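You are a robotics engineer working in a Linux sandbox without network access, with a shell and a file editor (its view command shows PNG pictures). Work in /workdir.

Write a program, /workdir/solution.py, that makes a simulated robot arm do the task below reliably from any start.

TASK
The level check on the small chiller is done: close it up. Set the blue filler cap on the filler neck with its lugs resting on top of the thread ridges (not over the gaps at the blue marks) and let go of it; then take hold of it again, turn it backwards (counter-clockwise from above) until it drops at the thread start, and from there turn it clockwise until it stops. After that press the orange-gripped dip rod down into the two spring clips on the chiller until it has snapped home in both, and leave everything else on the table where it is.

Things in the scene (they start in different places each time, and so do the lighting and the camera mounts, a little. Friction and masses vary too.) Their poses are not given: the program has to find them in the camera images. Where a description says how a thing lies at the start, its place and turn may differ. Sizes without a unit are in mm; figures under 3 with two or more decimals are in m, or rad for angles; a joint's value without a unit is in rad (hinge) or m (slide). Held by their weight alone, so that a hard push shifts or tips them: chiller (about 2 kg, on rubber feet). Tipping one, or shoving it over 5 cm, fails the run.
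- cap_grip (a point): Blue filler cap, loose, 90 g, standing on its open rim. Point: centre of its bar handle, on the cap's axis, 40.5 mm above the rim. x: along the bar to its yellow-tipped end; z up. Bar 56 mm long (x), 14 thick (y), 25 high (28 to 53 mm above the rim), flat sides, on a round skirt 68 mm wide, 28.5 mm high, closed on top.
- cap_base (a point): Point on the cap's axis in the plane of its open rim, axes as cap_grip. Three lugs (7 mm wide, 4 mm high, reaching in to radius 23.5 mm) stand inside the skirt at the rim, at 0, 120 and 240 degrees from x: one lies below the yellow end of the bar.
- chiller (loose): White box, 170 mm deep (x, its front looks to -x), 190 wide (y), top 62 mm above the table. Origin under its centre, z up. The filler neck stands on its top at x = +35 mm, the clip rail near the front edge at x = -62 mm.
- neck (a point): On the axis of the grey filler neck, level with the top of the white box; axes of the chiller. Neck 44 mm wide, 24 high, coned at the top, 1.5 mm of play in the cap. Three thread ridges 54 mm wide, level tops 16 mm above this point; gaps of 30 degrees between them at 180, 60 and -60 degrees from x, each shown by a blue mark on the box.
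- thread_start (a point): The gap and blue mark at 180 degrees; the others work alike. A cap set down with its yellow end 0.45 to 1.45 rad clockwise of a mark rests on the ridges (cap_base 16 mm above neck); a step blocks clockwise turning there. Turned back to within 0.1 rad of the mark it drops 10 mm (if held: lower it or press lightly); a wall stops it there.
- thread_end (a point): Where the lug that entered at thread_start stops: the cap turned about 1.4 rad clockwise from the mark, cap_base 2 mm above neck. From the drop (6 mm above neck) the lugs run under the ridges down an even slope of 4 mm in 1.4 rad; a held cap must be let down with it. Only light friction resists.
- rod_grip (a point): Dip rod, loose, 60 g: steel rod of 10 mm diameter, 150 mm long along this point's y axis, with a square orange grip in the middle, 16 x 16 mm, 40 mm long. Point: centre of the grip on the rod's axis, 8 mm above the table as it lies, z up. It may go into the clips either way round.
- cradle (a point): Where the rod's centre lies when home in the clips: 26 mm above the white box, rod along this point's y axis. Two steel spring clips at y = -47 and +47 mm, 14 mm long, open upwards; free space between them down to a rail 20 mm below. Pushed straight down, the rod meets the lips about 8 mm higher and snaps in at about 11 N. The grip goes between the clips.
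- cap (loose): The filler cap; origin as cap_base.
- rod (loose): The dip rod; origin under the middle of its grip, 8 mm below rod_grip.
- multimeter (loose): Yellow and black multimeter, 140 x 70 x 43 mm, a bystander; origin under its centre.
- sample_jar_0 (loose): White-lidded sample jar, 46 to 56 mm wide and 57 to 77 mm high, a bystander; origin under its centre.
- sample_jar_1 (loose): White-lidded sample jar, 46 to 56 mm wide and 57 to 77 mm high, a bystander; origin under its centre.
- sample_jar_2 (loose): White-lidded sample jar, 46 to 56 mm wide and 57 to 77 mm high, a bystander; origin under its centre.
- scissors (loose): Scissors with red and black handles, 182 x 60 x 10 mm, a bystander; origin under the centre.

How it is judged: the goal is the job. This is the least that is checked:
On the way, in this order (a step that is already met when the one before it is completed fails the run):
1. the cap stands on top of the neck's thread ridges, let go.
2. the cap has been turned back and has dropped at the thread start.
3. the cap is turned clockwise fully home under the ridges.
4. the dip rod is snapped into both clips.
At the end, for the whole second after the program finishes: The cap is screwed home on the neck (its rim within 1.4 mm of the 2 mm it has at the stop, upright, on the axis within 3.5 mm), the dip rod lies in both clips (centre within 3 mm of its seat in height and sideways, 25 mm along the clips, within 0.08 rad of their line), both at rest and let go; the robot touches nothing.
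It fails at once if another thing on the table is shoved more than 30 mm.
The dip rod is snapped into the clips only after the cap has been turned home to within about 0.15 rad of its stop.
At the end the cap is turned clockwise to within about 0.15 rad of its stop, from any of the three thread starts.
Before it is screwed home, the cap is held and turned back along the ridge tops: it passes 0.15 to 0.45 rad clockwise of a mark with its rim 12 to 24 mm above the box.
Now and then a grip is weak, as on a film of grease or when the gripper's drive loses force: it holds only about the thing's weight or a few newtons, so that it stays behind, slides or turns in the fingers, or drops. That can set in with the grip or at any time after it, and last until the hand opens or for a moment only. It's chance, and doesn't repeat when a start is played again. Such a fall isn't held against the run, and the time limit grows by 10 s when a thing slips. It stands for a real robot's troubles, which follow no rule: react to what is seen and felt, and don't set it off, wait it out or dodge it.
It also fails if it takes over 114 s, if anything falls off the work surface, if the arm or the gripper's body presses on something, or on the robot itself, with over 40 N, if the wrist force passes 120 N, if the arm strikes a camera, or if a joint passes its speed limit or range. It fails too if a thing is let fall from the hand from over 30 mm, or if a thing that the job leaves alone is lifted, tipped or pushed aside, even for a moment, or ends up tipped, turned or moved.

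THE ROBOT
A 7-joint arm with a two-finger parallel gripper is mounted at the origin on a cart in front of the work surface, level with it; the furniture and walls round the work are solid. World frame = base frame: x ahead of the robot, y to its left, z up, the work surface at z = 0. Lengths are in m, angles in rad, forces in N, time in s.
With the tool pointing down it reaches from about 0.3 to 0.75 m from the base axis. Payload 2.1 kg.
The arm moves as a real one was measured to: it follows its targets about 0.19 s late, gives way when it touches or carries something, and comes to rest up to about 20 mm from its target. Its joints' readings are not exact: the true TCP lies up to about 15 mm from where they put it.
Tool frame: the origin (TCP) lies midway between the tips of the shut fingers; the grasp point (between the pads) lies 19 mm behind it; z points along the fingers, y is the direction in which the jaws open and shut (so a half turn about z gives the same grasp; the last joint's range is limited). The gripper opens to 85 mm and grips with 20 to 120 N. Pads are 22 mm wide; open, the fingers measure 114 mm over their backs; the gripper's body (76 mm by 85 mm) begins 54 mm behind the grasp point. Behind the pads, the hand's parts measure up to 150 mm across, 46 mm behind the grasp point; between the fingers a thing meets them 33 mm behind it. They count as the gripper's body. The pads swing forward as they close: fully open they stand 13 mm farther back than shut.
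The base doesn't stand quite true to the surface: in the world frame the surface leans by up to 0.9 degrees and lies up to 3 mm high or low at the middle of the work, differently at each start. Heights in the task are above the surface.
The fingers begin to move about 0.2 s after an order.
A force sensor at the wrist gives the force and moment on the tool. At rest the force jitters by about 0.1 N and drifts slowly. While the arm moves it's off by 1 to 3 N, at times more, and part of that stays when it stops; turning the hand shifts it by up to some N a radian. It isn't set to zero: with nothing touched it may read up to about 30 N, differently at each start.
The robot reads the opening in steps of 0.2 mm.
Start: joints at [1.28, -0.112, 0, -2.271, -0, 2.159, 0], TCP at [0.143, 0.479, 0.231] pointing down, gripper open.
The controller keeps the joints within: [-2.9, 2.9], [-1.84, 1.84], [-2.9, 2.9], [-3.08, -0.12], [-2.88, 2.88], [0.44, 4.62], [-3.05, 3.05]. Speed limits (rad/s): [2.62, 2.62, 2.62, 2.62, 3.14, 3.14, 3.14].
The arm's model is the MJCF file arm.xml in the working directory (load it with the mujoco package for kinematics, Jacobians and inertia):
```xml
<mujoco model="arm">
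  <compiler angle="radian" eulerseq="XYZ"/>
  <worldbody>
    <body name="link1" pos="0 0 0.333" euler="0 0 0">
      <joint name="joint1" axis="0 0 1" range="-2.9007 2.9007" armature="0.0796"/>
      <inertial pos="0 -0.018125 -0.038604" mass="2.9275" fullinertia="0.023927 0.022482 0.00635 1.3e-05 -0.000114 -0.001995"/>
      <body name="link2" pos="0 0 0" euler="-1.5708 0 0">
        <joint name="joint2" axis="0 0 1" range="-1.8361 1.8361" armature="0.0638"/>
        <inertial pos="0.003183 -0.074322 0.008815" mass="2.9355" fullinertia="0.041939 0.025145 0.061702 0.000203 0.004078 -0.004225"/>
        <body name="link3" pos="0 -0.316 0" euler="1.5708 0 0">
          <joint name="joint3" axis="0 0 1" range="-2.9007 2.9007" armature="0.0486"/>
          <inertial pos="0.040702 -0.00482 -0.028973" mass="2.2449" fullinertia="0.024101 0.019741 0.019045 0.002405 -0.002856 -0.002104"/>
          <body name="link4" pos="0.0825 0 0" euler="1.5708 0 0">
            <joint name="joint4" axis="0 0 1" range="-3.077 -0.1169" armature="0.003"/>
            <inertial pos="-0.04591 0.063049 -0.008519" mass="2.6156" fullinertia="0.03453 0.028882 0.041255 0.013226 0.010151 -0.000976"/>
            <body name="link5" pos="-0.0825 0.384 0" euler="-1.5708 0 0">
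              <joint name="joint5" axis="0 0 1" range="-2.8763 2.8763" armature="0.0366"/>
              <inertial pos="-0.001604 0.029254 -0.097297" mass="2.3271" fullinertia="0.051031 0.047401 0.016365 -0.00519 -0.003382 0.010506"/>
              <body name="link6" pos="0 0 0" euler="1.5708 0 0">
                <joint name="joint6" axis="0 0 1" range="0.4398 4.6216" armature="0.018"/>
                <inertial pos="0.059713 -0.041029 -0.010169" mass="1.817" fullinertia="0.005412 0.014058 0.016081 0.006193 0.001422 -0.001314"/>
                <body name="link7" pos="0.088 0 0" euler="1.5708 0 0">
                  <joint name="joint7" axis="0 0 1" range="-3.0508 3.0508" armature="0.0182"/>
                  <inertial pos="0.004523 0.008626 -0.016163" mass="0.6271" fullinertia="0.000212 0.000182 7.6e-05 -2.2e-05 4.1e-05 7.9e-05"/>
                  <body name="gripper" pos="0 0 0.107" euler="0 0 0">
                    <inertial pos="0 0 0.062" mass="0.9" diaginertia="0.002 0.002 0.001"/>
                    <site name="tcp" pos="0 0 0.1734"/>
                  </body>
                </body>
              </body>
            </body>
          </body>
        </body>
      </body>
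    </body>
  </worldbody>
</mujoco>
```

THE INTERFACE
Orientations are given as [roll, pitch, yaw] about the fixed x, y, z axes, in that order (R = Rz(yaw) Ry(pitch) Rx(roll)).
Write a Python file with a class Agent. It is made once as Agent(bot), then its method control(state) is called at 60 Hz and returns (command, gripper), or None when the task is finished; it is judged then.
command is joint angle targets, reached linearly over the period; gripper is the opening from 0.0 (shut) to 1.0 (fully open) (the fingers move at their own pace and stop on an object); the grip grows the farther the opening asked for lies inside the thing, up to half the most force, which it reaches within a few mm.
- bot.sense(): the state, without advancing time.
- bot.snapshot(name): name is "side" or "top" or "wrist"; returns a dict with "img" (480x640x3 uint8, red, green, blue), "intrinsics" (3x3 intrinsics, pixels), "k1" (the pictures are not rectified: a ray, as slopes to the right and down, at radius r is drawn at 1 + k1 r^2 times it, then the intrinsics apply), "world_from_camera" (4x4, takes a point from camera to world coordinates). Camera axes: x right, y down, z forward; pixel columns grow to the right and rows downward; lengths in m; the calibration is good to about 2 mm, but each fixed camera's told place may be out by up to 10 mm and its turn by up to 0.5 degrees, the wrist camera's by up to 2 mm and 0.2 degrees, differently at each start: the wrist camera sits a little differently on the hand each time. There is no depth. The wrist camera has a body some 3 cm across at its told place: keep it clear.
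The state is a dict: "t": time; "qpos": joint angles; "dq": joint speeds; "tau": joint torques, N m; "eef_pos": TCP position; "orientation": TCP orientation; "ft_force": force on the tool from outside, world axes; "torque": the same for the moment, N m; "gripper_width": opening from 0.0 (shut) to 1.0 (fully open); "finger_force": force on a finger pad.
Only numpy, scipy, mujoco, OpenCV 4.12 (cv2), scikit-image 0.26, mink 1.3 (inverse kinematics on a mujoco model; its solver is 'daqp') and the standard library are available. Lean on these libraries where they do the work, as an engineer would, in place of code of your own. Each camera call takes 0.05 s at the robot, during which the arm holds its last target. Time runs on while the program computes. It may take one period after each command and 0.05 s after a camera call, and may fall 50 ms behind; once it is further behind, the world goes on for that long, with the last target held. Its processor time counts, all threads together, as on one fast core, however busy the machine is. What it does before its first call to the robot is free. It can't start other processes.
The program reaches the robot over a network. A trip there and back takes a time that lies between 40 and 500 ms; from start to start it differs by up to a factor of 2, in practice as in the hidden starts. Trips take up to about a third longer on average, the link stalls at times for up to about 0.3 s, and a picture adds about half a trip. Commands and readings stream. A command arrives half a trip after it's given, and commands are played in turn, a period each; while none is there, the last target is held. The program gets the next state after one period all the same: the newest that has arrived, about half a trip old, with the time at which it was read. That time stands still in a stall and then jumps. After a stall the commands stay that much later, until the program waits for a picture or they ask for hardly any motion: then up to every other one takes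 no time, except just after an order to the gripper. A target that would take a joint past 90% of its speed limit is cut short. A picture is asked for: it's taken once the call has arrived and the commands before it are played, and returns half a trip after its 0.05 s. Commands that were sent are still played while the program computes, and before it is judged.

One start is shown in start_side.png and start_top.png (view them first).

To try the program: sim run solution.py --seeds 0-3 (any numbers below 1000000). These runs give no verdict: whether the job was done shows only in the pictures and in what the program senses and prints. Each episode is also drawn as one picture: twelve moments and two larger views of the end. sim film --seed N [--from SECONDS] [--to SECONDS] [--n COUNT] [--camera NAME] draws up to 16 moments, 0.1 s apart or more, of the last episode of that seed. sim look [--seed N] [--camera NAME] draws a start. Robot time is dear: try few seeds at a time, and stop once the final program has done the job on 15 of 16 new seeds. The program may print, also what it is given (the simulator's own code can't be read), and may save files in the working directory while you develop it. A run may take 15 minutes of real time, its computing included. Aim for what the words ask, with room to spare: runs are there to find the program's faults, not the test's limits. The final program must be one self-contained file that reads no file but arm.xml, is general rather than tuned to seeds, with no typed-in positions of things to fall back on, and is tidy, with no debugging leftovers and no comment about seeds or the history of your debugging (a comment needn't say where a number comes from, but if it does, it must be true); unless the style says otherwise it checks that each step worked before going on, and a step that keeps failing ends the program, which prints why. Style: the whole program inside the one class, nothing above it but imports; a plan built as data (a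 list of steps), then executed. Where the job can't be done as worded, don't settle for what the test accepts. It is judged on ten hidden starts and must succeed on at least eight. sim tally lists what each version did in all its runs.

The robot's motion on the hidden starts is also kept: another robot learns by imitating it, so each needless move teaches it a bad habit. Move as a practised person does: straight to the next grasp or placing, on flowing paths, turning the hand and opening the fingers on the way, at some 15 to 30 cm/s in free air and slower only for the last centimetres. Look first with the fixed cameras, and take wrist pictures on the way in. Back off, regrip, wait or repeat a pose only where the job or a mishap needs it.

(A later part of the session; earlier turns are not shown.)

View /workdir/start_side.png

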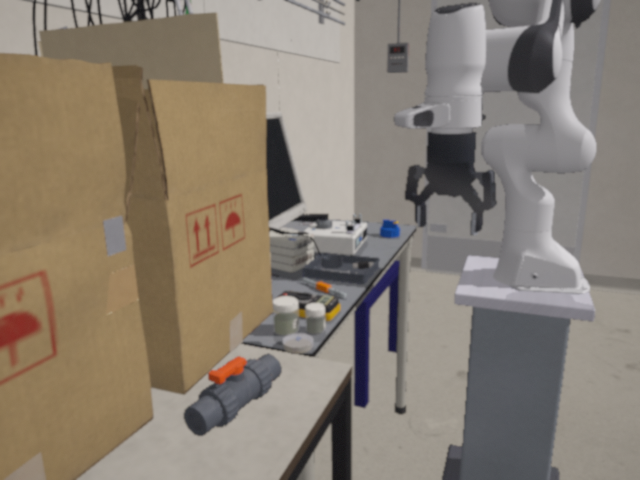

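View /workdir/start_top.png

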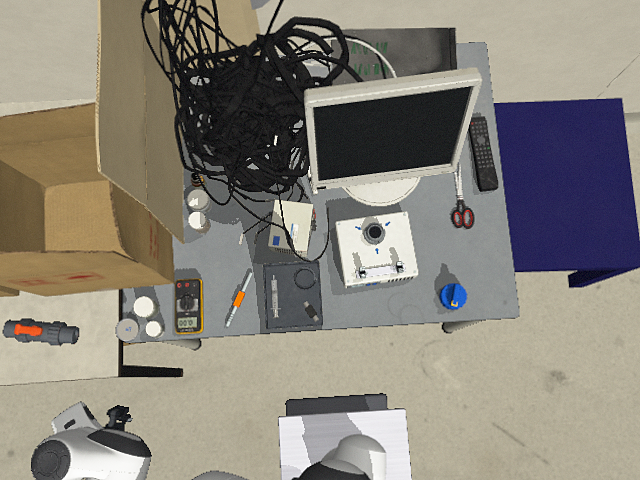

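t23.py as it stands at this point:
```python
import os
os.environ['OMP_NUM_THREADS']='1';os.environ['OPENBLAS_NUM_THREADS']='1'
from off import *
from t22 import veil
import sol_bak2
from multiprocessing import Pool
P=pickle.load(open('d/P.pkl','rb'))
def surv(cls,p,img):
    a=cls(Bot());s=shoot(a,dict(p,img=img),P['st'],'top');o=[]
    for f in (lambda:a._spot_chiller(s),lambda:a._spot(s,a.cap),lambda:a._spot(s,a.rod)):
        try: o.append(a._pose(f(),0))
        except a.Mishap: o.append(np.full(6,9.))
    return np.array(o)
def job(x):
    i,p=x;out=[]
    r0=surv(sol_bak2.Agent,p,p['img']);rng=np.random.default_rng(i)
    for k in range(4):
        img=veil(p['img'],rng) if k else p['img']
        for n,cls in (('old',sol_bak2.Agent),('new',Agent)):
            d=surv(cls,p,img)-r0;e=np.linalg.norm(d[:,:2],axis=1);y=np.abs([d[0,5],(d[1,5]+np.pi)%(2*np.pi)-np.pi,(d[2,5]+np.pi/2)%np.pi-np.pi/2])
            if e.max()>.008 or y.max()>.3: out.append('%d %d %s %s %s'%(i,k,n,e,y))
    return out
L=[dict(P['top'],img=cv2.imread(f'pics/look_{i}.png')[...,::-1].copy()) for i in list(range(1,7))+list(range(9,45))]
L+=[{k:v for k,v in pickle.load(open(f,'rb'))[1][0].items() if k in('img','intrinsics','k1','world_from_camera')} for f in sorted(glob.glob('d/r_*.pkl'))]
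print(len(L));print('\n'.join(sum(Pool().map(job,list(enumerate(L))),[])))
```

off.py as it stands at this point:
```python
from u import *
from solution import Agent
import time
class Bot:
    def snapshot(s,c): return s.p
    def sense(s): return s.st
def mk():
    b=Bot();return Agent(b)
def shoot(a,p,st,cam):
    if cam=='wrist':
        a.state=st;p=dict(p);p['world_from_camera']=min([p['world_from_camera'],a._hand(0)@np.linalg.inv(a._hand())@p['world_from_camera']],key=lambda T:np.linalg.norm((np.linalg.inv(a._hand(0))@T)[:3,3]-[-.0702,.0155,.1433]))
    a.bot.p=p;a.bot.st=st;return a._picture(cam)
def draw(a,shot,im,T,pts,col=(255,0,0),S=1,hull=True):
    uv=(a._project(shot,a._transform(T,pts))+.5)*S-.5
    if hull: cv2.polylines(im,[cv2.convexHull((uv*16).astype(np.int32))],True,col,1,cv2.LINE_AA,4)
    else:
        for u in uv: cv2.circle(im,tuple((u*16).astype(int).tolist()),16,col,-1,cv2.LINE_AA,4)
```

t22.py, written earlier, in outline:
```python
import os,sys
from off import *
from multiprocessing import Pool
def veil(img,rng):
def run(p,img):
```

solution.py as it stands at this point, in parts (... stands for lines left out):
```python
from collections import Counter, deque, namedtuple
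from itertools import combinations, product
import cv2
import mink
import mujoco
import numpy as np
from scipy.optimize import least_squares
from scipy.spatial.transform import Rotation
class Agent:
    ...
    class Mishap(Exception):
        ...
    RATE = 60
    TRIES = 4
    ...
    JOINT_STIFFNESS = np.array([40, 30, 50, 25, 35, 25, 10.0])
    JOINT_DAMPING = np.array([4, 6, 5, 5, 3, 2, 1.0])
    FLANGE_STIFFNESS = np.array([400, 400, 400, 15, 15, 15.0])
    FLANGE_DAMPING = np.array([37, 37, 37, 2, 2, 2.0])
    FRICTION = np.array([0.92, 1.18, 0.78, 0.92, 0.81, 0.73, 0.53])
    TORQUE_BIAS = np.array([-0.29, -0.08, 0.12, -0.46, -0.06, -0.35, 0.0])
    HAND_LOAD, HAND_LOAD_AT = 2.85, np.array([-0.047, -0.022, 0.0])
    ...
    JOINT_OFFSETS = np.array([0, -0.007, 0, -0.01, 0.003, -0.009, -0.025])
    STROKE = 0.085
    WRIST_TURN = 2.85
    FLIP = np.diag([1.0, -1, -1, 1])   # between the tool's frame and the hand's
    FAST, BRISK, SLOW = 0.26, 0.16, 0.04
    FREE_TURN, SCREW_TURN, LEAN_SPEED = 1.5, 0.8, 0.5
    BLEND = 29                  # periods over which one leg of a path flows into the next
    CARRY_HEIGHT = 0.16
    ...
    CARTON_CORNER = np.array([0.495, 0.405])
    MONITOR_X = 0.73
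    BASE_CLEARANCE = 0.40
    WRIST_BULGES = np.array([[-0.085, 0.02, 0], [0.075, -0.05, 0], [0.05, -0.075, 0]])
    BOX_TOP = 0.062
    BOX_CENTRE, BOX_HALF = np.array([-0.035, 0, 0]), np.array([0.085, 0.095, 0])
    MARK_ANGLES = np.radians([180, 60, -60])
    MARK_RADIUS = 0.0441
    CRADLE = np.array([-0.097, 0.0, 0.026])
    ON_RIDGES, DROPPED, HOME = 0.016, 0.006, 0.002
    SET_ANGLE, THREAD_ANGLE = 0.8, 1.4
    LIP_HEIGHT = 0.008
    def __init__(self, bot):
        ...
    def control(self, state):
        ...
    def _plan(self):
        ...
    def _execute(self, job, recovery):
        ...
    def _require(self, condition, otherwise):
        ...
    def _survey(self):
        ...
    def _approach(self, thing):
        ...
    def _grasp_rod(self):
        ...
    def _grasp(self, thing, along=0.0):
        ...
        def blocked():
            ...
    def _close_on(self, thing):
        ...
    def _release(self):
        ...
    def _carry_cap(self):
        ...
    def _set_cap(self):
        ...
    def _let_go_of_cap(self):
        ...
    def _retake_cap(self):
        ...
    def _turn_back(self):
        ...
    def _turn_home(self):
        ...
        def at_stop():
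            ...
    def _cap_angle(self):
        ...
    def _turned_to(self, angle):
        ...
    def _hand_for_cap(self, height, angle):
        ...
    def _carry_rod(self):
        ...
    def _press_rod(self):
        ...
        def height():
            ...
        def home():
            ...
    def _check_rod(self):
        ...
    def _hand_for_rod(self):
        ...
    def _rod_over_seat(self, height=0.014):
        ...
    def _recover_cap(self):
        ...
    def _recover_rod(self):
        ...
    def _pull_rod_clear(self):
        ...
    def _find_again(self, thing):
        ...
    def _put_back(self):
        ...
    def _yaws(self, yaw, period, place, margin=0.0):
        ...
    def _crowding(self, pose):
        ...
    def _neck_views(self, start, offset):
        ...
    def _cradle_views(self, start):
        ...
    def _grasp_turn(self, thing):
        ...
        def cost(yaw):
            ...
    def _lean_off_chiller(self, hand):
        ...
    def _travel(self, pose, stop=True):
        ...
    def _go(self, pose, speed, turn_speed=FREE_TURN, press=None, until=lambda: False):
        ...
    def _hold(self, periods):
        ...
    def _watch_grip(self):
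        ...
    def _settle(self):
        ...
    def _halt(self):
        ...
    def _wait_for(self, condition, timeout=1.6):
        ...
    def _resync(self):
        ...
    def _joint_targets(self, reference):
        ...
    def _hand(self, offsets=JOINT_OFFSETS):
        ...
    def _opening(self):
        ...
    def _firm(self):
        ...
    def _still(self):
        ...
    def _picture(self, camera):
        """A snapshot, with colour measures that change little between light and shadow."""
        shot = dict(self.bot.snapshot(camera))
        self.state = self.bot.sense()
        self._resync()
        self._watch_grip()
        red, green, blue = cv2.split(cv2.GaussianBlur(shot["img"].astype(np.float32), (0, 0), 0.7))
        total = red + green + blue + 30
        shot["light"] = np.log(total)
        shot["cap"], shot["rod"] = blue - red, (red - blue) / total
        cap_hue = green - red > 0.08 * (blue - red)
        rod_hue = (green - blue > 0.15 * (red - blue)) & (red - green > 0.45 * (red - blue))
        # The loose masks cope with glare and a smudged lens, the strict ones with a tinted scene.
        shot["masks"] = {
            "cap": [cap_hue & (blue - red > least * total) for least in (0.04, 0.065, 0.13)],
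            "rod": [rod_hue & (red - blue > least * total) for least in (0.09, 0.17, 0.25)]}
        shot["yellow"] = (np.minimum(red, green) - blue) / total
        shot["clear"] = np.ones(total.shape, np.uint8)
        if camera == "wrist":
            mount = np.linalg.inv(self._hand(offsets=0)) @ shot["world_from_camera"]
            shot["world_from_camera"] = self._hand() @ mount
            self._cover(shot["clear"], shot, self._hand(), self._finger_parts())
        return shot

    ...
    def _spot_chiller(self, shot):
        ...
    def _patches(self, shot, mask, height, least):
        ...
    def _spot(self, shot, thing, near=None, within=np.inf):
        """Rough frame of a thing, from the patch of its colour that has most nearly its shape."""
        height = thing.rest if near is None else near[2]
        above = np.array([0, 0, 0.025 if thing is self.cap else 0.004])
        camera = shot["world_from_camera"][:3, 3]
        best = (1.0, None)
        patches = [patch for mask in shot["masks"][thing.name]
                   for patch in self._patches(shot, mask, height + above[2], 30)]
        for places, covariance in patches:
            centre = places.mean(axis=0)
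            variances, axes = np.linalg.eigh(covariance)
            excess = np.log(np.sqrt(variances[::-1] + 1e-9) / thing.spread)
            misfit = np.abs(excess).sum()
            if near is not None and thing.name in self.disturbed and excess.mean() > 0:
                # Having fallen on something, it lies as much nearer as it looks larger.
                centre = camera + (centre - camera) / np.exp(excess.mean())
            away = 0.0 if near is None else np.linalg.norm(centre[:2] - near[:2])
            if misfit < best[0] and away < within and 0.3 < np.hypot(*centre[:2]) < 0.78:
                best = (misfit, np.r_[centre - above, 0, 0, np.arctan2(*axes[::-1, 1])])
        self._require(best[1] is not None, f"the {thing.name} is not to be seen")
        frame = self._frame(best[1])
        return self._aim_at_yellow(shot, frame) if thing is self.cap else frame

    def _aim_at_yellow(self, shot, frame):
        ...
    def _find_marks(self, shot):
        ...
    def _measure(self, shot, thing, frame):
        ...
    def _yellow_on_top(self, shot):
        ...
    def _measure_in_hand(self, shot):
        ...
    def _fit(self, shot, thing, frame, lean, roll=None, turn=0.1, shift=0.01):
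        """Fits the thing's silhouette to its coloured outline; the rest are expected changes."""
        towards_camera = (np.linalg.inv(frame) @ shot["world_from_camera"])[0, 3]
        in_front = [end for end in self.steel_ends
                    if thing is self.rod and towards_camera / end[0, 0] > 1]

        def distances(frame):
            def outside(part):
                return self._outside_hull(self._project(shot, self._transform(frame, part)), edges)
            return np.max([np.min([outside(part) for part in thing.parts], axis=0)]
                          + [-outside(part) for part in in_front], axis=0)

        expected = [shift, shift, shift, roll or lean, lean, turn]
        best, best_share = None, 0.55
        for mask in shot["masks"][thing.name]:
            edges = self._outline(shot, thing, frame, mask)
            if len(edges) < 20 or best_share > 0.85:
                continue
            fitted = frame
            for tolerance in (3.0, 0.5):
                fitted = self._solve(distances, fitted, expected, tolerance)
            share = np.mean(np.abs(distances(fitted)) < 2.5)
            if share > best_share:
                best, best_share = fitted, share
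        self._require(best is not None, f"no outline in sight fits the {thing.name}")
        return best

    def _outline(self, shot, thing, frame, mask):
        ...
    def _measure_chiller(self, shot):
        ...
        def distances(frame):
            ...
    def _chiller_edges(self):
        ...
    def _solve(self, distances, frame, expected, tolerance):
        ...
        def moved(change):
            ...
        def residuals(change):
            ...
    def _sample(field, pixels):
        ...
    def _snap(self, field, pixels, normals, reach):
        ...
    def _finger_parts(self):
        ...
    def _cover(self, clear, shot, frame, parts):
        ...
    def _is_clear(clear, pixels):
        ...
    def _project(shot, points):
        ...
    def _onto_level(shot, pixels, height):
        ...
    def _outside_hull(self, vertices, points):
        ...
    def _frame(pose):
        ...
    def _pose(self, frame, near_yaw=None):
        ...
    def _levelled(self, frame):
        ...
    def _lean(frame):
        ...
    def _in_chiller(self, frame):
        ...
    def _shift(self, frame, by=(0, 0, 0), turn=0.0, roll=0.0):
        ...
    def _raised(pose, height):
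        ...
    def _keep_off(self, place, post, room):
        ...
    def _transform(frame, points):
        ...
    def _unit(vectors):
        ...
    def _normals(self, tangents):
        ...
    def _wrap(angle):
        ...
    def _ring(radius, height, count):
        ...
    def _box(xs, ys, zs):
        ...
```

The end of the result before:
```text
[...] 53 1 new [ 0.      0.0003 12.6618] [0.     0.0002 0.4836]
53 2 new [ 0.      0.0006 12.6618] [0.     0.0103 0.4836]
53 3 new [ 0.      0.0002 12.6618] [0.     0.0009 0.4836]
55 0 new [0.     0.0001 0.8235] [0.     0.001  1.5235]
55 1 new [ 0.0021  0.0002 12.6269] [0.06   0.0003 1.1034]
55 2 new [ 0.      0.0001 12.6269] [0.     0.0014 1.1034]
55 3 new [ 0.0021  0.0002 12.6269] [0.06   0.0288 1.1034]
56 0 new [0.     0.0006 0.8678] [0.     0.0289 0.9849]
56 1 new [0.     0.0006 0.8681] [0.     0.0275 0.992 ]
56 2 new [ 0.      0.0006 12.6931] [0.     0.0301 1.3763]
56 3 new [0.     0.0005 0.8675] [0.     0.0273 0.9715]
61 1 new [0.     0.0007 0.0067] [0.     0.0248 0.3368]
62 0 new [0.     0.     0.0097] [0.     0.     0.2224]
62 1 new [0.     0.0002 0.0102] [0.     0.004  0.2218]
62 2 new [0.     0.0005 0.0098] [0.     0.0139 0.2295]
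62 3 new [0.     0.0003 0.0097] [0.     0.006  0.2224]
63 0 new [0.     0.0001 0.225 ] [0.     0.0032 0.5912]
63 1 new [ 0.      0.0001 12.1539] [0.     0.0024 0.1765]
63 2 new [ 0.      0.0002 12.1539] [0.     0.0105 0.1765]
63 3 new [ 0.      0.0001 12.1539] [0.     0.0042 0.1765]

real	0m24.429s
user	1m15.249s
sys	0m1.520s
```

```bash
cd /workdir && python - <<'E'
s=open('solution.py').read()
def r(a,b):
    global s
    assert s.count(a)==1,a
    s=s.replace(a,b)
a=s.index('        cap_hue = green');b=s.index('        shot["yellow"] =')
s=s[:a]+'''        bluish, reddish = (blue - red) / total, shot["rod"]
        cap_hue, rod_hue = green - red > 0.08 * (blue - red), green - blue > 0.15 * (red - blue)
        pale_orange = (reddish > 0.09) & (red - green > 0.45 * (red - blue))
        # The strict masks cope with a tinted scene, the loose ones with glare and a smudged lens.
        shot["masks"] = {"cap": [cap_hue & (bluish > least) for least in (0.13, 0.065, 0.04)],
                         "rod": [rod_hue & (reddish > 0.25), rod_hue & (reddish > 0.17),
                                 rod_hue & (pale_orange | (reddish > 0.17))]}
'''+s[b:]
r('''        patches = [patch for mask in shot["masks"][thing.name]
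                   for patch in self._patches(shot, mask, height + above[2], 30)]
''','''        patches = (patch for mask in shot["masks"][thing.name] if best[0] > 0.4
                   for patch in self._patches(shot, mask, height + above[2], 30))
''')
r('''        best, best_share = None, 0.55
''','''        best, best_support = None, 0
''')
r('''            if len(edges) < 20 or best_share > 0.85:
''','''            if len(edges) < 20:
''')
r('''            share = np.mean(np.abs(distances(fitted)) < 2.5)
            if share > best_share:
                best, best_share = fitted, share
''','''            errors = np.abs(distances(fitted))
            support = np.sum(errors < 1.0)
            if np.mean(errors < 2.5) > 0.55 and support > best_support:
                best, best_support = fitted, support
''')
open('solution.py','w').write(s)
E
python t23.py; time python t22.py
```

```text
66
18 1 new [0.0021 0.     0.3005] [0.06   0.0003 0.8149]
23 3 old [ 0.      0.0003 12.1808] [0.     0.0027 0.5413]
32 1 old [ 0.      0.     12.2217] [0.     0.0004 0.4812]
34 1 old [0.     0.0145 0.    ] [0.     0.4426 0.    ]
44 1 old [ 0.      0.     12.1475] [0.     0.0003 0.4278]
== approach cap 120 bad 7 p95 [ 0.1  0.1  0.5  0.6  0.4 60.7]
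    4f977d11 1 3 [ 0.   0.   0.2  0.1  0.2 86.9]
    5b307ac8 1 4 [ 0.   0.   0.1  0.2  0.4 61.5]
    6c28a5e9 1 2 [ 0.   0.1  0.4  0.6  0.1 80.1]
    6d0164a7 1 1 [ 0.   0.   0.   0.   0.  62.5]
    9e8df938 1 2 [ 0.1  0.   0.4  0.4  0.4 60.6]
    a166252f 1 2 [ 0.   0.   0.1  0.2  0.1 69. ]
    b1f6dc68 1 5 [ 0.1  0.   0.2  0.3  0.1 64.7]
== approach rod 96 bad 0 p95 [0.1 0.  0.4 0.5 0.2 1.6]
== carry cap 104 bad 2 p95 [0.1 0.1 0.2 2.  2.5 0.8]
    73bd19d7 2 -1 the cap has slid in the fingers
    a166252f 2 -1 no outline in sight fits the cap
== carry rod 97 bad 6 p95 [0.2 0.1 0.4 1.3 1.7 0.7]
    fa8e04b8 5 0 the rod has slid in the fingers
    fa8e04b8 5 1 the rod has slid in the fingers
    fa8e04b8 5 2 the rod has slid in the fingers
    fa8e04b8 5 4 the rod has slid in the fingers
    fa8e04b8 5 5 the rod has slid in the fingers
    fa8e04b8 8 -1 the rod has slid in the fingers
== check rod 103 bad 1 p95 [0.2 0.2 0.6 2.3 1.7 2.5]
    fa8e04b8 10 -1 clean off [-1.  -1.7  5.2]
== let go of cap 90 bad 0 p95 [0.1 0.1 0.1 3.1 1.7 0.5]

real	0m29.203s
user	1m43.344s
sys	0m1.204s
```

```bash
cd /workdir && cat > t24.py <<'E'
from off import *
from t22 import veil
P=pickle.load(open('d/P.pkl','rb'))
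idx=list(range(1,7))+list(range(9,45))
img=cv2.imread(f'pics/look_{idx[18]}.png')[...,::-1].copy();im=veil(img,np.random.default_rng(18))
for I in (img,im):
  a=mk();s=shoot(a,dict(P['top'],img=I),P['st'],'top');th=a.rod
  for m in s['masks']['rod']:
    r=[]
    for pl,cov in a._patches(s,m,.012,30):
        c=pl.mean(0)
        if .3<np.hypot(*c[:2])<.78: r.append((np.abs(np.log(np.sqrt(np.linalg.eigvalsh(cov)[::-1]+1e-9)/th.spread)).sum(),*c[:2]))
    print(np.round(sorted(r)[:3],2).tolist())
log,pics,ev=pickle.load(open('d/r_fa8e04b8.pkl','rb'))
for i in(5,8): print(pics[i]['in_hand'][:3,3])
log,pics,ev=pickle.load(open('d/r_6c1f8f3b.pkl','rb'))
for i in(5,8,11,14):
    p=pics[i];a=mk();a.where={n:v.copy() for n,v in p['before'].items()};s=shoot(a,p,p['st'],'wrist');a.held=a.rod;a.in_hand=p['in_hand'];print(a.in_hand[:3,3],end=' ');a._measure_in_hand(s);print(a._pose(a.in_hand,0))
E
python t24.py
```

```text
[[0.17, 0.51, 0.27], [2.35, 0.42, 0.35]]
[[0.07, 0.51, 0.27], [2.39, 0.39, 0.36]]
[[0.1, 0.51, 0.27], [2.4, 0.39, 0.36]]
[[0.43, 0.51, 0.27]]
[[0.14, 0.53, 0.57], [0.2, 0.51, 0.27], [0.43, 0.59, 0.49]]
[[0.08, 0.51, 0.27], [0.11, 0.53, 0.57], [0.43, 0.59, 0.49]]
[0.0004 0.     0.0006]
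[0.0001 0.     0.0051]
[0.0003 0.     0.004 ] [-0.0005  0.0012  0.0065 -0.0004 -0.003   3.1406]
[0.0003 0.     0.0042] [-0.0004  0.0012  0.0064 -0.0002 -0.0013  3.1404]
[0.0002 0.     0.0043] [-0.0007  0.0013  0.0066 -0.0003 -0.0019  3.1408]
[-0.0003  0.      0.0037] [-0.0006  0.0013  0.0053 -0.0002 -0.0024  3.1411]
```

```bash
cd /workdir && python - <<'E'
s=open('solution.py').read()
def r(a,b):
    global s
    assert s.count(a)==1,a
    s=s.replace(a,b)
r('''        patches = (patch for mask in shot["masks"][thing.name] if best[0] > 0.4
                   for patch in self._patches(shot, mask, height + above[2], 30))
        for places, covariance in patches:
''','''        patches = [(0.2 * looseness, *patch)
                   for looseness, mask in enumerate(shot["masks"][thing.name])
                   for patch in self._patches(shot, mask, height + above[2], 30)]
        for handicap, places, covariance in patches:
''')
r('''misfit = np.abs(excess).sum()
''','''misfit = np.abs(excess).sum() + handicap
''')
r('''            if misfit < best[0] and away < within and 0.3 < np.hypot(*centre[:2]) < 0.78:
''','''            in_reach = 0.3 < np.hypot(*centre[:2]) < 0.78 and any(centre[:2] < self.CARTON_CORNER)
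            if misfit < best[0] and away < within and in_reach:
''')
open('solution.py','w').write(s)
E
python t23.py; K=10 python t22.py | grep -v '^    [0-9a-f]* 1 '; awk 'length>100' solution.py
cat > t25.py <<'E'
from off import *
import sol_bak2
for f in sorted(glob.glob('d/r_*.pkl')):
    if '14065' in f: continue
    log,pics,ev=pickle.load(open(f,'rb'))
    for i,p in enumerate(pics):
        if not p['step'].startswith('find'): continue
        o=[]
        for cls in (sol_bak2.Agent,Agent):
            a=cls(Bot());a.where={n:v.copy() for n,v in p['before'].items()};s=shoot(a,p,p['st'],p['cam']);th=a.rod if 'rod' in p['step'] else a.cap;a.disturbed.add(th.name);t=time.time()
            try:
                if p['cam']=='top': o.append(str(a._pose(a._spot(s,th),0).round(3)))
                else:
                    a._measure(s,th,a._spot(s,th,a.where[th.name][:3,3],within=.25));o.append(str(a._pose(a.where[th.name],0).round(3)))
            except a.Mishap as e: o.append(str(e)[:24])
        print(f[4:12],i,p['step'],p['cam'],' | '.join(o),'%.2f'%(time.time()-t))
E
python t25.py
```

```text
66
23 3 old [ 0.      0.0003 12.1808] [0.     0.0027 0.5413]
32 1 old [ 0.      0.     12.2217] [0.     0.0004 0.4812]
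34 1 old [0.     0.0145 0.    ] [0.     0.4426 0.    ]
44 1 old [ 0.      0.     12.1475] [0.     0.0003 0.4278]
== approach cap 200 bad 10 p95 [ 0.1  0.1  0.5  0.7  0.5 59.4]
== approach rod 160 bad 0 p95 [0.1 0.  0.4 0.5 0.2 1.6]
== carry cap 172 bad 2 p95 [0.1 0.1 1.1 2.2 4.8 1.1]
    73bd19d7 2 -1 the cap has slid in the fingers
    a166252f 2 -1 no outline in sight fits the cap
== carry rod 161 bad 9 p95 [0.3 0.1 0.4 1.3 1.7 0.7]
    fa8e04b8 5 0 the rod has slid in the fingers
    fa8e04b8 5 1 the rod has slid in the fingers
    fa8e04b8 5 2 the rod has slid in the fingers
    fa8e04b8 5 4 the rod has slid in the fingers
    fa8e04b8 5 5 the rod has slid in the fingers
    fa8e04b8 5 6 the rod has slid in the fingers
    fa8e04b8 5 7 the rod has slid in the fingers
    fa8e04b8 5 8 the rod has slid in the fingers
    fa8e04b8 8 -1 the rod has slid in the fingers
== check rod 171 bad 1 p95 [0.3 0.2 0.6 2.3 1.8 2.6]
    fa8e04b8 10 -1 clean off [-1.  -1.7  5.2]
== let go of cap 150 bad 0 p95 [0.1 0.1 0.1 3.2 1.7 0.5]
136d9eca 5 find rod wrist [ 0.532  0.078  0.036 -0.04  -0.028  2.174] | [ 0.532  0.078  0.037 -0.019 -0.014  2.18 ] 0.05
136d9eca 7 find rod wrist [ 0.532  0.078  0.037 -0.107 -0.059  2.079] | [ 0.532  0.078  0.036 -0.081 -0.045  2.079] 0.08
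50edd6db 4 find cap wrist [ 0.519 -0.159  0.073 -0.002 -0.003 -0.458] | [ 0.519 -0.159  0.073 -0.002 -0.003 -0.458] 0.11
50edd6db 7 find rod wrist [ 0.423 -0.135  0.104  0.    -0.001  1.332] | [ 0.423 -0.135  0.104  0.    -0.001  1.332] 0.07
5b307ac8 3 find cap wrist [ 0.546  0.291  0.     0.002 -0.003 -2.391] | [ 0.546  0.291  0.001  0.002 -0.003 -2.382] 0.11
5b307ac8 8 find rod wrist [ 0.45  -0.136  0.099 -0.     0.     1.661] | [ 0.45  -0.136  0.099 -0.     0.001  1.661] 0.07
5b307ac8 9 find rod wrist [ 0.45  -0.136  0.098 -0.001  0.002  1.665] | [ 0.45  -0.136  0.098 -0.001  0.002  1.665] 0.11
6c1f8f3b 6 find rod wrist [ 0.553 -0.287  0.01  -0.    -0.    -2.417] | [ 0.553 -0.287  0.01  -0.    -0.    -2.417] 0.08
6c1f8f3b 9 find rod wrist [ 0.553 -0.289  0.01  -0.    -0.    -2.434] | [ 0.553 -0.289  0.01  -0.    -0.    -2.434] 0.08
6c1f8f3b 12 find rod wrist [ 0.546 -0.289  0.011 -0.    -0.    -2.442] | [ 0.546 -0.289  0.011 -0.    -0.    -2.442] 0.07
6d0164a7 5 find rod wrist [ 0.487 -0.282  0.079 -0.    -0.     2.167] | [ 0.486 -0.282  0.08  -0.    -0.     2.167] 0.08
6d0164a7 7 find rod wrist [ 0.486 -0.282  0.078 -0.    -0.     2.163] | [ 0.486 -0.282  0.078 -0.    -0.     2.163] 0.10
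73bd19d7 3 find cap wrist the cap has toppled, and | the cap has toppled, and 0.11
73bd19d7 4 find cap wrist no outline in sight fits | no outline in sight fits 0.10
73bd19d7 5 find cap top [0.524 0.    0.    0.    0.    1.378] | [0.524 0.    0.    0.    0.    1.378] 0.01
73bd19d7 7 find cap wrist no outline in sight fits | no outline in sight fits 0.12
73bd19d7 8 find cap top [0.538 0.    0.    0.    0.    1.662] | [0.538 0.    0.    0.    0.    1.662] 0.01
73bd19d7 10 find cap wrist no outline in sight fits | no outline in sight fits 0.11
73bd19d7 11 find cap top [0.538 0.    0.    0.    0.    1.65 ] | [0.538 0.    0.    0.    0.    1.65 ] 0.01
73bd19d7 13 find cap wrist no outline in sight fits | the cap has toppled, and 0.12
73bd19d7 14 find cap top [0.538 0.    0.    0.    0.    1.647] | [0.538 0.    0.    0.    0.    1.647] 0.01
73bd19d7 16 find cap wrist no outline in sight fits | the cap has toppled, and 0.14
73bd19d7 17 find cap top [0.538 0.    0.    0.    0.    1.673] | [0.538 0.    0.    0.    0.    1.673] 0.01
73bd19d7 19 find cap wrist no outline in sight fits | no outline in sight fits 0.16
73bd19d7 20 find cap top [0.541 0.001 0.    0.    0.    1.723] | [0.541 0.001 0.    0.    0.    1.723] 0.01
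94504092 2 find cap wrist the cap has toppled, and | the cap has toppled, and 0.10
94504092 4 find cap wrist the cap has toppled, and | the cap has toppled, and 0.09
94504092 5 find cap wrist the cap has toppled, and | the cap has toppled, and 0.10
94504092 6 find cap wrist the cap has toppled, and | the cap has toppled, and 0.20
a166252f 3 find cap wrist the cap has toppled, and | the cap has toppled, and 0.15
a166252f 4 find cap wrist the cap has toppled, and | the cap has toppled, and 0.26
a166252f 5 find cap wrist the cap has toppled, and | the cap has toppled, and 0.12
a166252f 6 find cap wrist the cap has toppled, and | the cap has toppled, and 0.10
a166252f 7 find cap wrist the cap has toppled, and | the cap has toppled, and 0.12
a166252f 8 find cap wrist the cap has toppled, and | the cap has toppled, and 0.10
b26ce9b5 2 find cap wrist the cap has toppled, and | the cap has toppled, and 0.12
b26ce9b5 4 find cap wrist the cap has toppled, and | the cap has toppled, and 0.16
b26ce9b5 5 find cap wrist the cap has toppled, and | the cap has toppled, and 0.22
b26ce9b5 6 find cap wrist no outline in sight fits | no outline in sight fits 0.11
b26ce9b5 7 find cap top [ 0.505 -0.038  0.     0.     0.     0.31 ] | [ 0.505 -0.038  0.     0.     0.     0.31 ] 0.00
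c1f0d006 5 find rod wrist [ 0.507 -0.181  0.078 -0.001 -0.001  1.473] | [ 0.507 -0.181  0.078 -0.001 -0.001  1.474] 0.08
c5a2bd09 5 find rod wrist [ 0.492 -0.287  0.075 -0.    -0.001  1.728] | [ 0.492 -0.287  0.075 -0.    -0.001  1.728] 0.07
c5a2bd09 7 find rod wrist [ 0.487 -0.292  0.076 -0.    -0.     1.777] | [ 0.487 -0.292  0.077  0.    -0.     1.776] 0.07
cf88c556 2 find cap wrist [ 0.448  0.37   0.008  0.001 -0.001 -0.924] | [ 0.448  0.37   0.008  0.001 -0.001 -0.924] 0.11
f3352430 3 find cap wrist [ 0.577 -0.137  0.085 -0.004  0.001 -2.053] | [ 0.577 -0.136  0.085 -0.004  0.001 -2.05 ] 0.14
fa8e04b8 7 find rod wrist [ 0.469 -0.215  0.089  0.    -0.001  1.682] | [ 0.469 -0.215  0.089  0.001 -0.002  1.682] 0.08
fa8e04b8 9 find rod wrist [ 0.467 -0.216  0.097  0.001 -0.002  1.676] | [ 0.467 -0.216  0.097  0.001 -0.002  1.677] 0.08
```

```bash
cd /workdir && python - <<'E'
s=open('solution.py').read()
a=s.index('        shot["cap"], shot["rod"] =');b=s.index('        shot["yellow"] =')
s=s[:a]+'''        bluish, reddish = (blue - red) / total, (red - blue) / total
        shot["cap"], shot["rod"] = blue - red, reddish
        cap_hue, rod_hue = green - red > 0.08 * (blue - red), green - blue > 0.15 * (red - blue)
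        pale_orange = (reddish > 0.09) & (red - green > 0.45 * (red - blue))
        # From strict, which copes with a tinted scene, to loose, for glare and a smudged lens.
        shot["masks"] = {"cap": [cap_hue & (bluish > least) for least in (0.13, 0.065, 0.04)],
                         "rod": [rod_hue & (reddish > 0.25), rod_hue & (reddish > 0.17),
                                 rod_hue & (pale_orange | (reddish > 0.17))]}
'''+s[b:]
open('solution.py','w').write(s)
E
diff sol_bak2.py solution.py; sim run solution.py --seeds 106
```

```text
665c665,666
<         shot["cap"], shot["rod"] = blue - red, (red - blue) / total
---
>         bluish, reddish = (blue - red) / total, (red - blue) / total
>         shot["cap"], shot["rod"] = blue - red, reddish
667,669c668,672
<         # The first mask copes with glare, the second with a tinted background.
<         shot["masks"] = {"cap": [cap_hue & (blue - red > least * total) for least in (0.065, 0.13)],
<                          "rod": [rod_hue & (red - blue > least * total) for least in (0.17, 0.25)]}
---
>         pale_orange = (reddish > 0.09) & (red - green > 0.45 * (red - blue))
>         # From strict, which copes with a tinted scene, to loose, for glare and a smudged lens.
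>         shot["masks"] = {"cap": [cap_hue & (bluish > least) for least in (0.13, 0.065, 0.04)],
>                          "rod": [rod_hue & (reddish > 0.25), rod_hue & (reddish > 0.17),
>                                  rod_hue & (pale_orange | (reddish > 0.17))]}
719,720c722,725
<         mask = shot["masks"][thing.name][-1]
<         for places, covariance in self._patches(shot, mask, height + above[2], 30):
---
>         patches = [(0.2 * looseness, *patch)
>                    for looseness, mask in enumerate(shot["masks"][thing.name])
>                    for patch in self._patches(shot, mask, height + above[2], 30)]
>         for handicap, places, covariance in patches:
724c729
<             misfit = np.abs(excess).sum()
---
>             misfit = np.abs(excess).sum() + handicap
729c734,735
<             if misfit < best[0] and away < within and 0.3 < np.hypot(*centre[:2]) < 0.78:
---
>             in_reach = 0.3 < np.hypot(*centre[:2]) < 0.78 and any(centre[:2] < self.CARTON_CORNER)
>             if misfit < best[0] and away < within and in_reach:
749,750c755,757
<         patches = self._patches(shot, shot["masks"]["cap"][0], rough[2], 40)
<         spots = [places.mean(axis=0) for places, covariance in patches if covariance.trace() < 1e-4]
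---
>         spots = [places.mean(axis=0) for mask in shot["masks"]["cap"]
>                  for places, covariance in self._patches(shot, mask, rough[2], 40)
>                  if covariance.trace() < 1e-4]
808c815
<         best, best_share = None, 0.55
---
>         best, best_support = None, 0
811c818
<             if len(edges) < 20 or best_share > 0.85:
---
>             if len(edges) < 20:
816,818c823,826
<             share = np.mean(np.abs(distances(fitted)) < 2.5)
<             if share > best_share:
<                 best, best_share = fitted, share
---
>             errors = np.abs(distances(fitted))
>             support = np.sum(errors < 1.0)
>             if np.mean(errors < 2.5) > 0.55 and support > best_support:
>                 best, best_support = fitted, support
seed 106: ran (30.51 s, 0.53 s of it while the program computed)
  peaks (forces smoothed over 0.04 s; joint_speed as a share of its limit): {'wrist_N': 29.27, 'joint_speed': 0.56}
  printed:
    29.0 s: the cap is home and the rod is in its clips.
seed 106 drawn, picture: /workdir/pics/film_43_106.png
1 run
```

```bash
cd /workdir && sim run solution.py --seeds 200-203
```

```text
seed 200: ran (31.87 s, 0.47 s of it while the program computed)
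  peaks (forces smoothed over 0.04 s; joint_speed as a share of its limit): {'wrist_N': 27.47, 'joint_speed': 0.57}
  printed:
    30.4 s: the cap is home and the rod is in its clips.
seed 201: ran (34.54 s, 0.57 s of it while the program computed)
  peaks (forces smoothed over 0.04 s; joint_speed as a share of its limit): {'wrist_N': 29.31, 'joint_speed': 0.61}
  printed:
    33.0 s: the cap is home and the rod is in its clips.
seed 202: ran (36.63 s, 0.56 s of it while the program computed)
  peaks (forces smoothed over 0.04 s; joint_speed as a share of its limit): {'wrist_N': 26.28, 'joint_speed': 0.52}
  printed:
    35.1 s: the cap is home and the rod is in its clips.
seed 203: ran (32.52 s, 0.48 s of it while the program computed)
  peaks (forces smoothed over 0.04 s; joint_speed as a share of its limit): {'wrist_N': 29.02, 'joint_speed': 0.36}
  printed:
    31.0 s: the cap is home and the rod is in its clips.
seed 200 drawn, picture: /workdir/pics/film_47_200.png
seed 201 drawn, picture: /workdir/pics/film_47_201.png
seed 202 drawn, picture: /workdir/pics/film_47_202.png
seed 203 drawn, picture: /workdir/pics/film_47_203.png
4 run
```

```bash
cd /workdir && sim run solution.py --seeds 204-207
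```

```text
seed 204: ran (34.28 s, 0.5 s of it while the program computed)
  peaks (forces smoothed over 0.04 s; joint_speed as a share of its limit): {'wrist_N': 29.58, 'joint_speed': 0.57}
  printed:
    32.7 s: the cap is home and the rod is in its clips.
seed 205: ran (34.74 s, 0.62 s of it while the program computed)
  peaks (forces smoothed over 0.04 s; joint_speed as a share of its limit): {'wrist_N': 26.78, 'joint_speed': 0.54}
  printed:
    33.2 s: the cap is home and the rod is in its clips.
seed 206: ran (36.82 s, 0.48 s of it while the program computed)
  peaks (forces smoothed over 0.04 s; joint_speed as a share of its limit): {'wrist_N': 27.15, 'joint_speed': 0.61}
  printed:
    35.2 s: the cap is home and the rod is in its clips.
seed 207: ran (35.03 s, 0.58 s of it while the program computed)
  peaks (forces smoothed over 0.04 s; joint_speed as a share of its limit): {'wrist_N': 29.82, 'joint_speed': 0.52}
  printed:
    33.5 s: the cap is home and the rod is in its clips.
seed 204 drawn, picture: /workdir/pics/film_51_204.png
seed 205 drawn, picture: /workdir/pics/film_51_205.png
seed 206 drawn, picture: /workdir/pics/film_51_206.png
seed 207 drawn, picture: /workdir/pics/film_51_207.png
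4 run
```

```bash
cd /workdir && sim run solution.py --seeds 208-211
```

```text
seed 208: ran (33.1 s, 0.43 s of it while the program computed)
  peaks (forces smoothed over 0.04 s; joint_speed as a share of its limit): {'wrist_N': 30.56, 'joint_speed': 0.63}
  printed:
    31.7 s: the cap is home and the rod is in its clips.
seed 209: ran (30.49 s, 0.48 s of it while the program computed)
  peaks (forces smoothed over 0.04 s; joint_speed as a share of its limit): {'wrist_N': 28.99, 'joint_speed': 0.45}
  printed:
    29.0 s: the cap is home and the rod is in its clips.
seed 210: ran (36.73 s, 0.53 s of it while the program computed)
  peaks (forces smoothed over 0.04 s; joint_speed as a share of its limit): {'wrist_N': 29.17, 'joint_speed': 0.55}
  printed:
    35.2 s: the cap is home and the rod is in its clips.
seed 211: ran (34.33 s, 0.42 s of it while the program computed)
  peaks (forces smoothed over 0.04 s; joint_speed as a share of its limit): {'wrist_N': 28.63, 'joint_speed': 0.26}
  printed:
    32.8 s: the cap is home and the rod is in its clips.
seed 208 drawn, picture: /workdir/pics/film_55_208.png
seed 209 drawn, picture: /workdir/pics/film_55_209.png
seed 210 drawn, picture: /workdir/pics/film_55_210.png
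seed 211 drawn, picture: /workdir/pics/film_55_211.png
4 run
```

```bash
cd /workdir && sim run solution.py --seeds 212-215; python - <<'E'
import cv2,glob,numpy as np
ims=[]
for s in range(200,216):
    f=sorted(glob.glob(f'pics/film_*_{s}.png'))[-1];im=cv2.imread(f)[675:,:600][50:400,:560]
    im=cv2.resize(im,(480,300));cv2.putText(im,str(s),(5,20),0,.7,(0,255,255),2);ims.append(im)
cv2.imwrite('m.png',np.vstack([np.hstack(ims[i:i+4]) for i in range(0,16,4)]))
E
sim tally | tail -4
```

View /workdir/m.png

```text
seed 212: ran (33.7 s, 0.55 s of it while the program computed)
  peaks (forces smoothed over 0.04 s; joint_speed as a share of its limit): {'wrist_N': 24.03, 'joint_speed': 0.54}
  printed:
    32.2 s: the cap is home and the rod is in its clips.
seed 213: ran (32.76 s, 0.51 s of it while the program computed)
  peaks (forces smoothed over 0.04 s; joint_speed as a share of its limit): {'wrist_N': 29.52, 'joint_speed': 0.64}
  printed:
    31.2 s: the cap is home and the rod is in its clips.
seed 214: ran (35.54 s, 0.56 s of it while the program computed)
  peaks (forces smoothed over 0.04 s; joint_speed as a share of its limit): {'wrist_N': 25.27, 'joint_speed': 0.66}
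  printed:
    34.0 s: the cap is home and the rod is in its clips.
seed 215: ran (32.77 s, 0.46 s of it while the program computed)
  peaks (forces smoothed over 0.04 s; joint_speed as a share of its limit): {'wrist_N': 29.3, 'joint_speed': 0.44}
  printed:
    31.1 s: the cap is home and the rod is in its clips.
seed 212 drawn, picture: /workdir/pics/film_59_212.png
seed 213 drawn, picture: /workdir/pics/film_59_213.png
seed 214 drawn, picture: /workdir/pics/film_59_214.png
seed 215 drawn, picture: /workdir/pics/film_59_215.png
4 run
version 12, dev.py: 1 runs, on seeds 23; peak wrist force 30 N, highest fall 0 mm, largest shift of a thing to be left alone 0 mm
version 13, solution.py: 8 runs, on seeds 100-107; peak wrist force 30 N, highest fall 0 mm, largest shift of a thing to be left alone 0 mm
version 14, dev.py: 1 runs, on seeds 106; peak wrist force 29 N, highest fall 3 mm, largest shift of a thing to be left alone 0 mm
version 15, solution.py as it stands: 17 runs, on seeds 106,200-215; peak wrist force 31 N, highest fall 0 mm, largest shift of a thing to be left alone 0 mm
```

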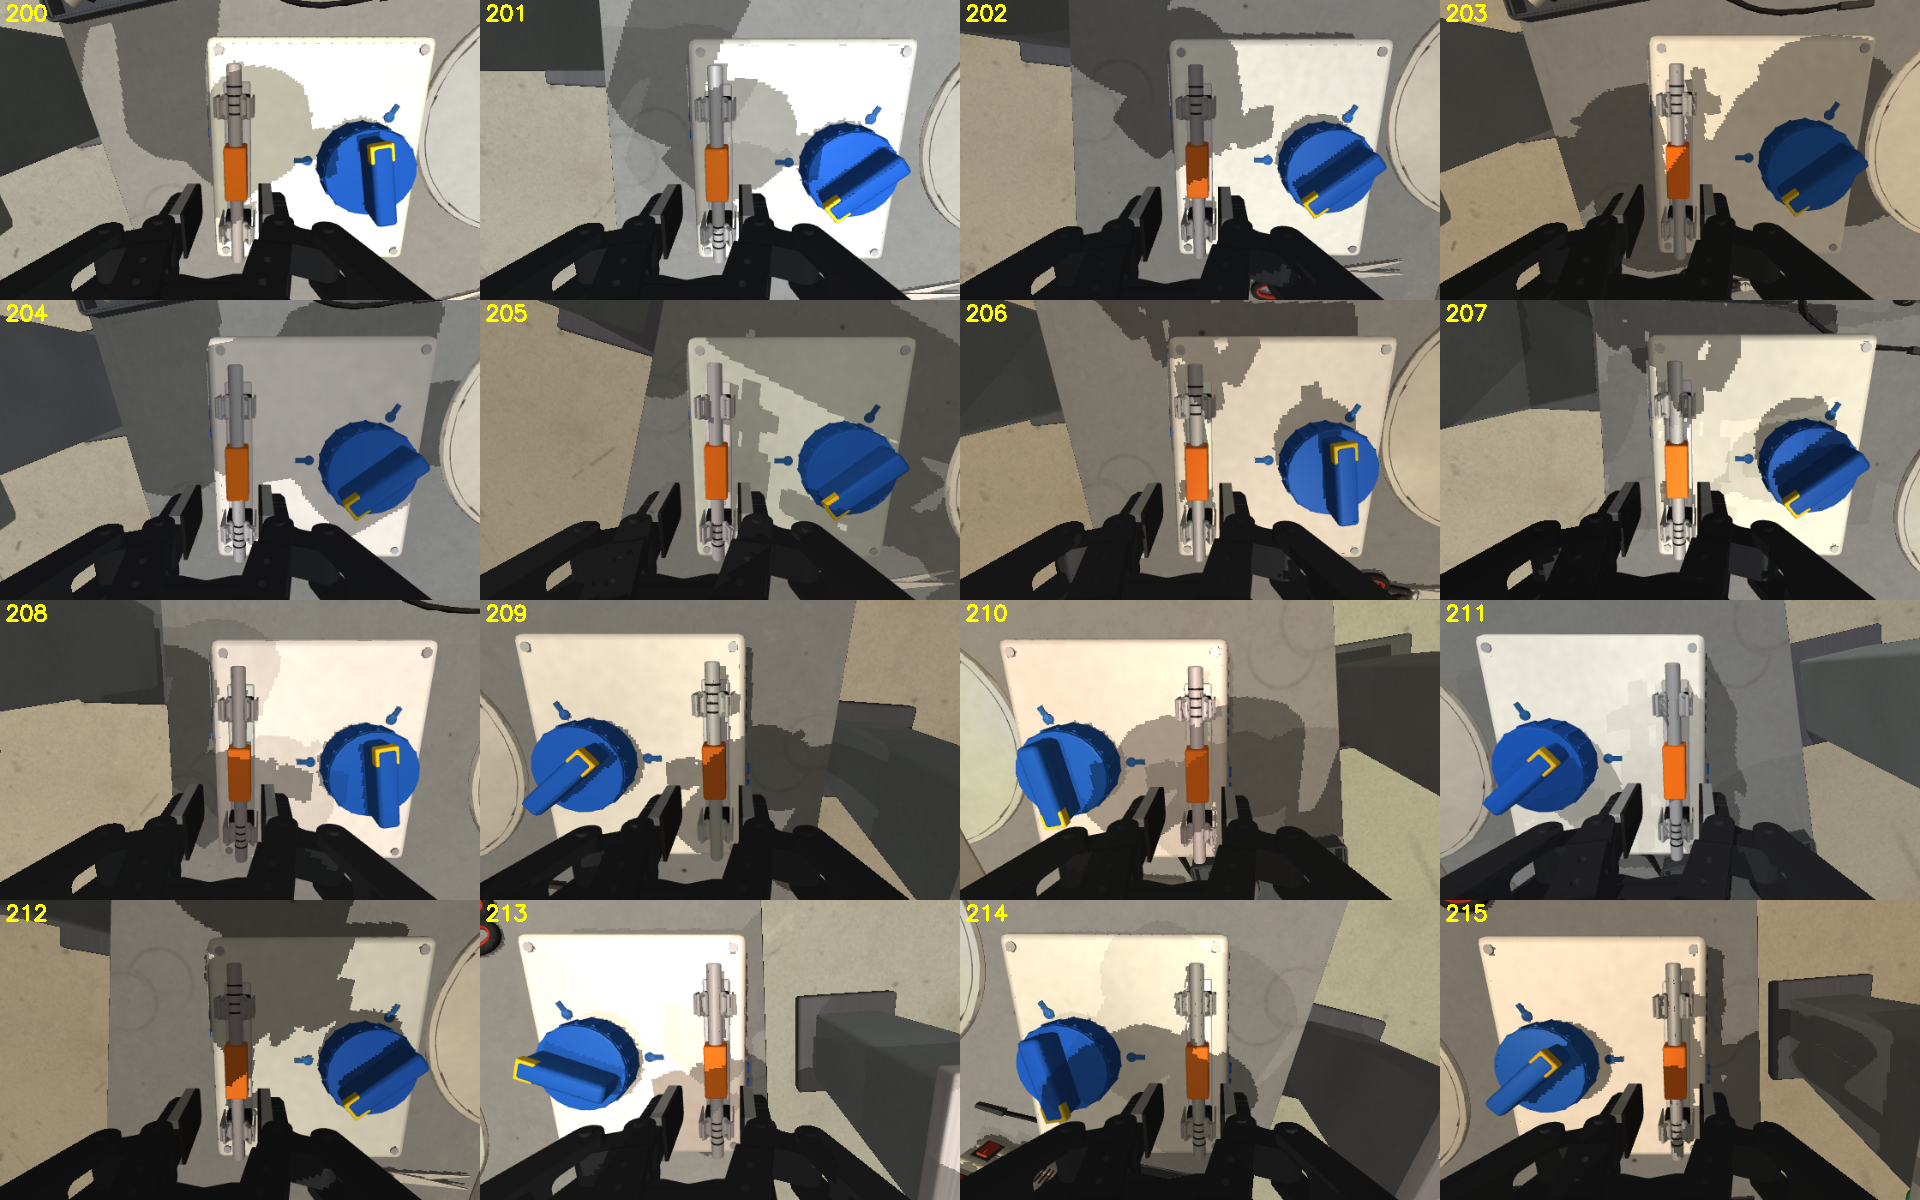

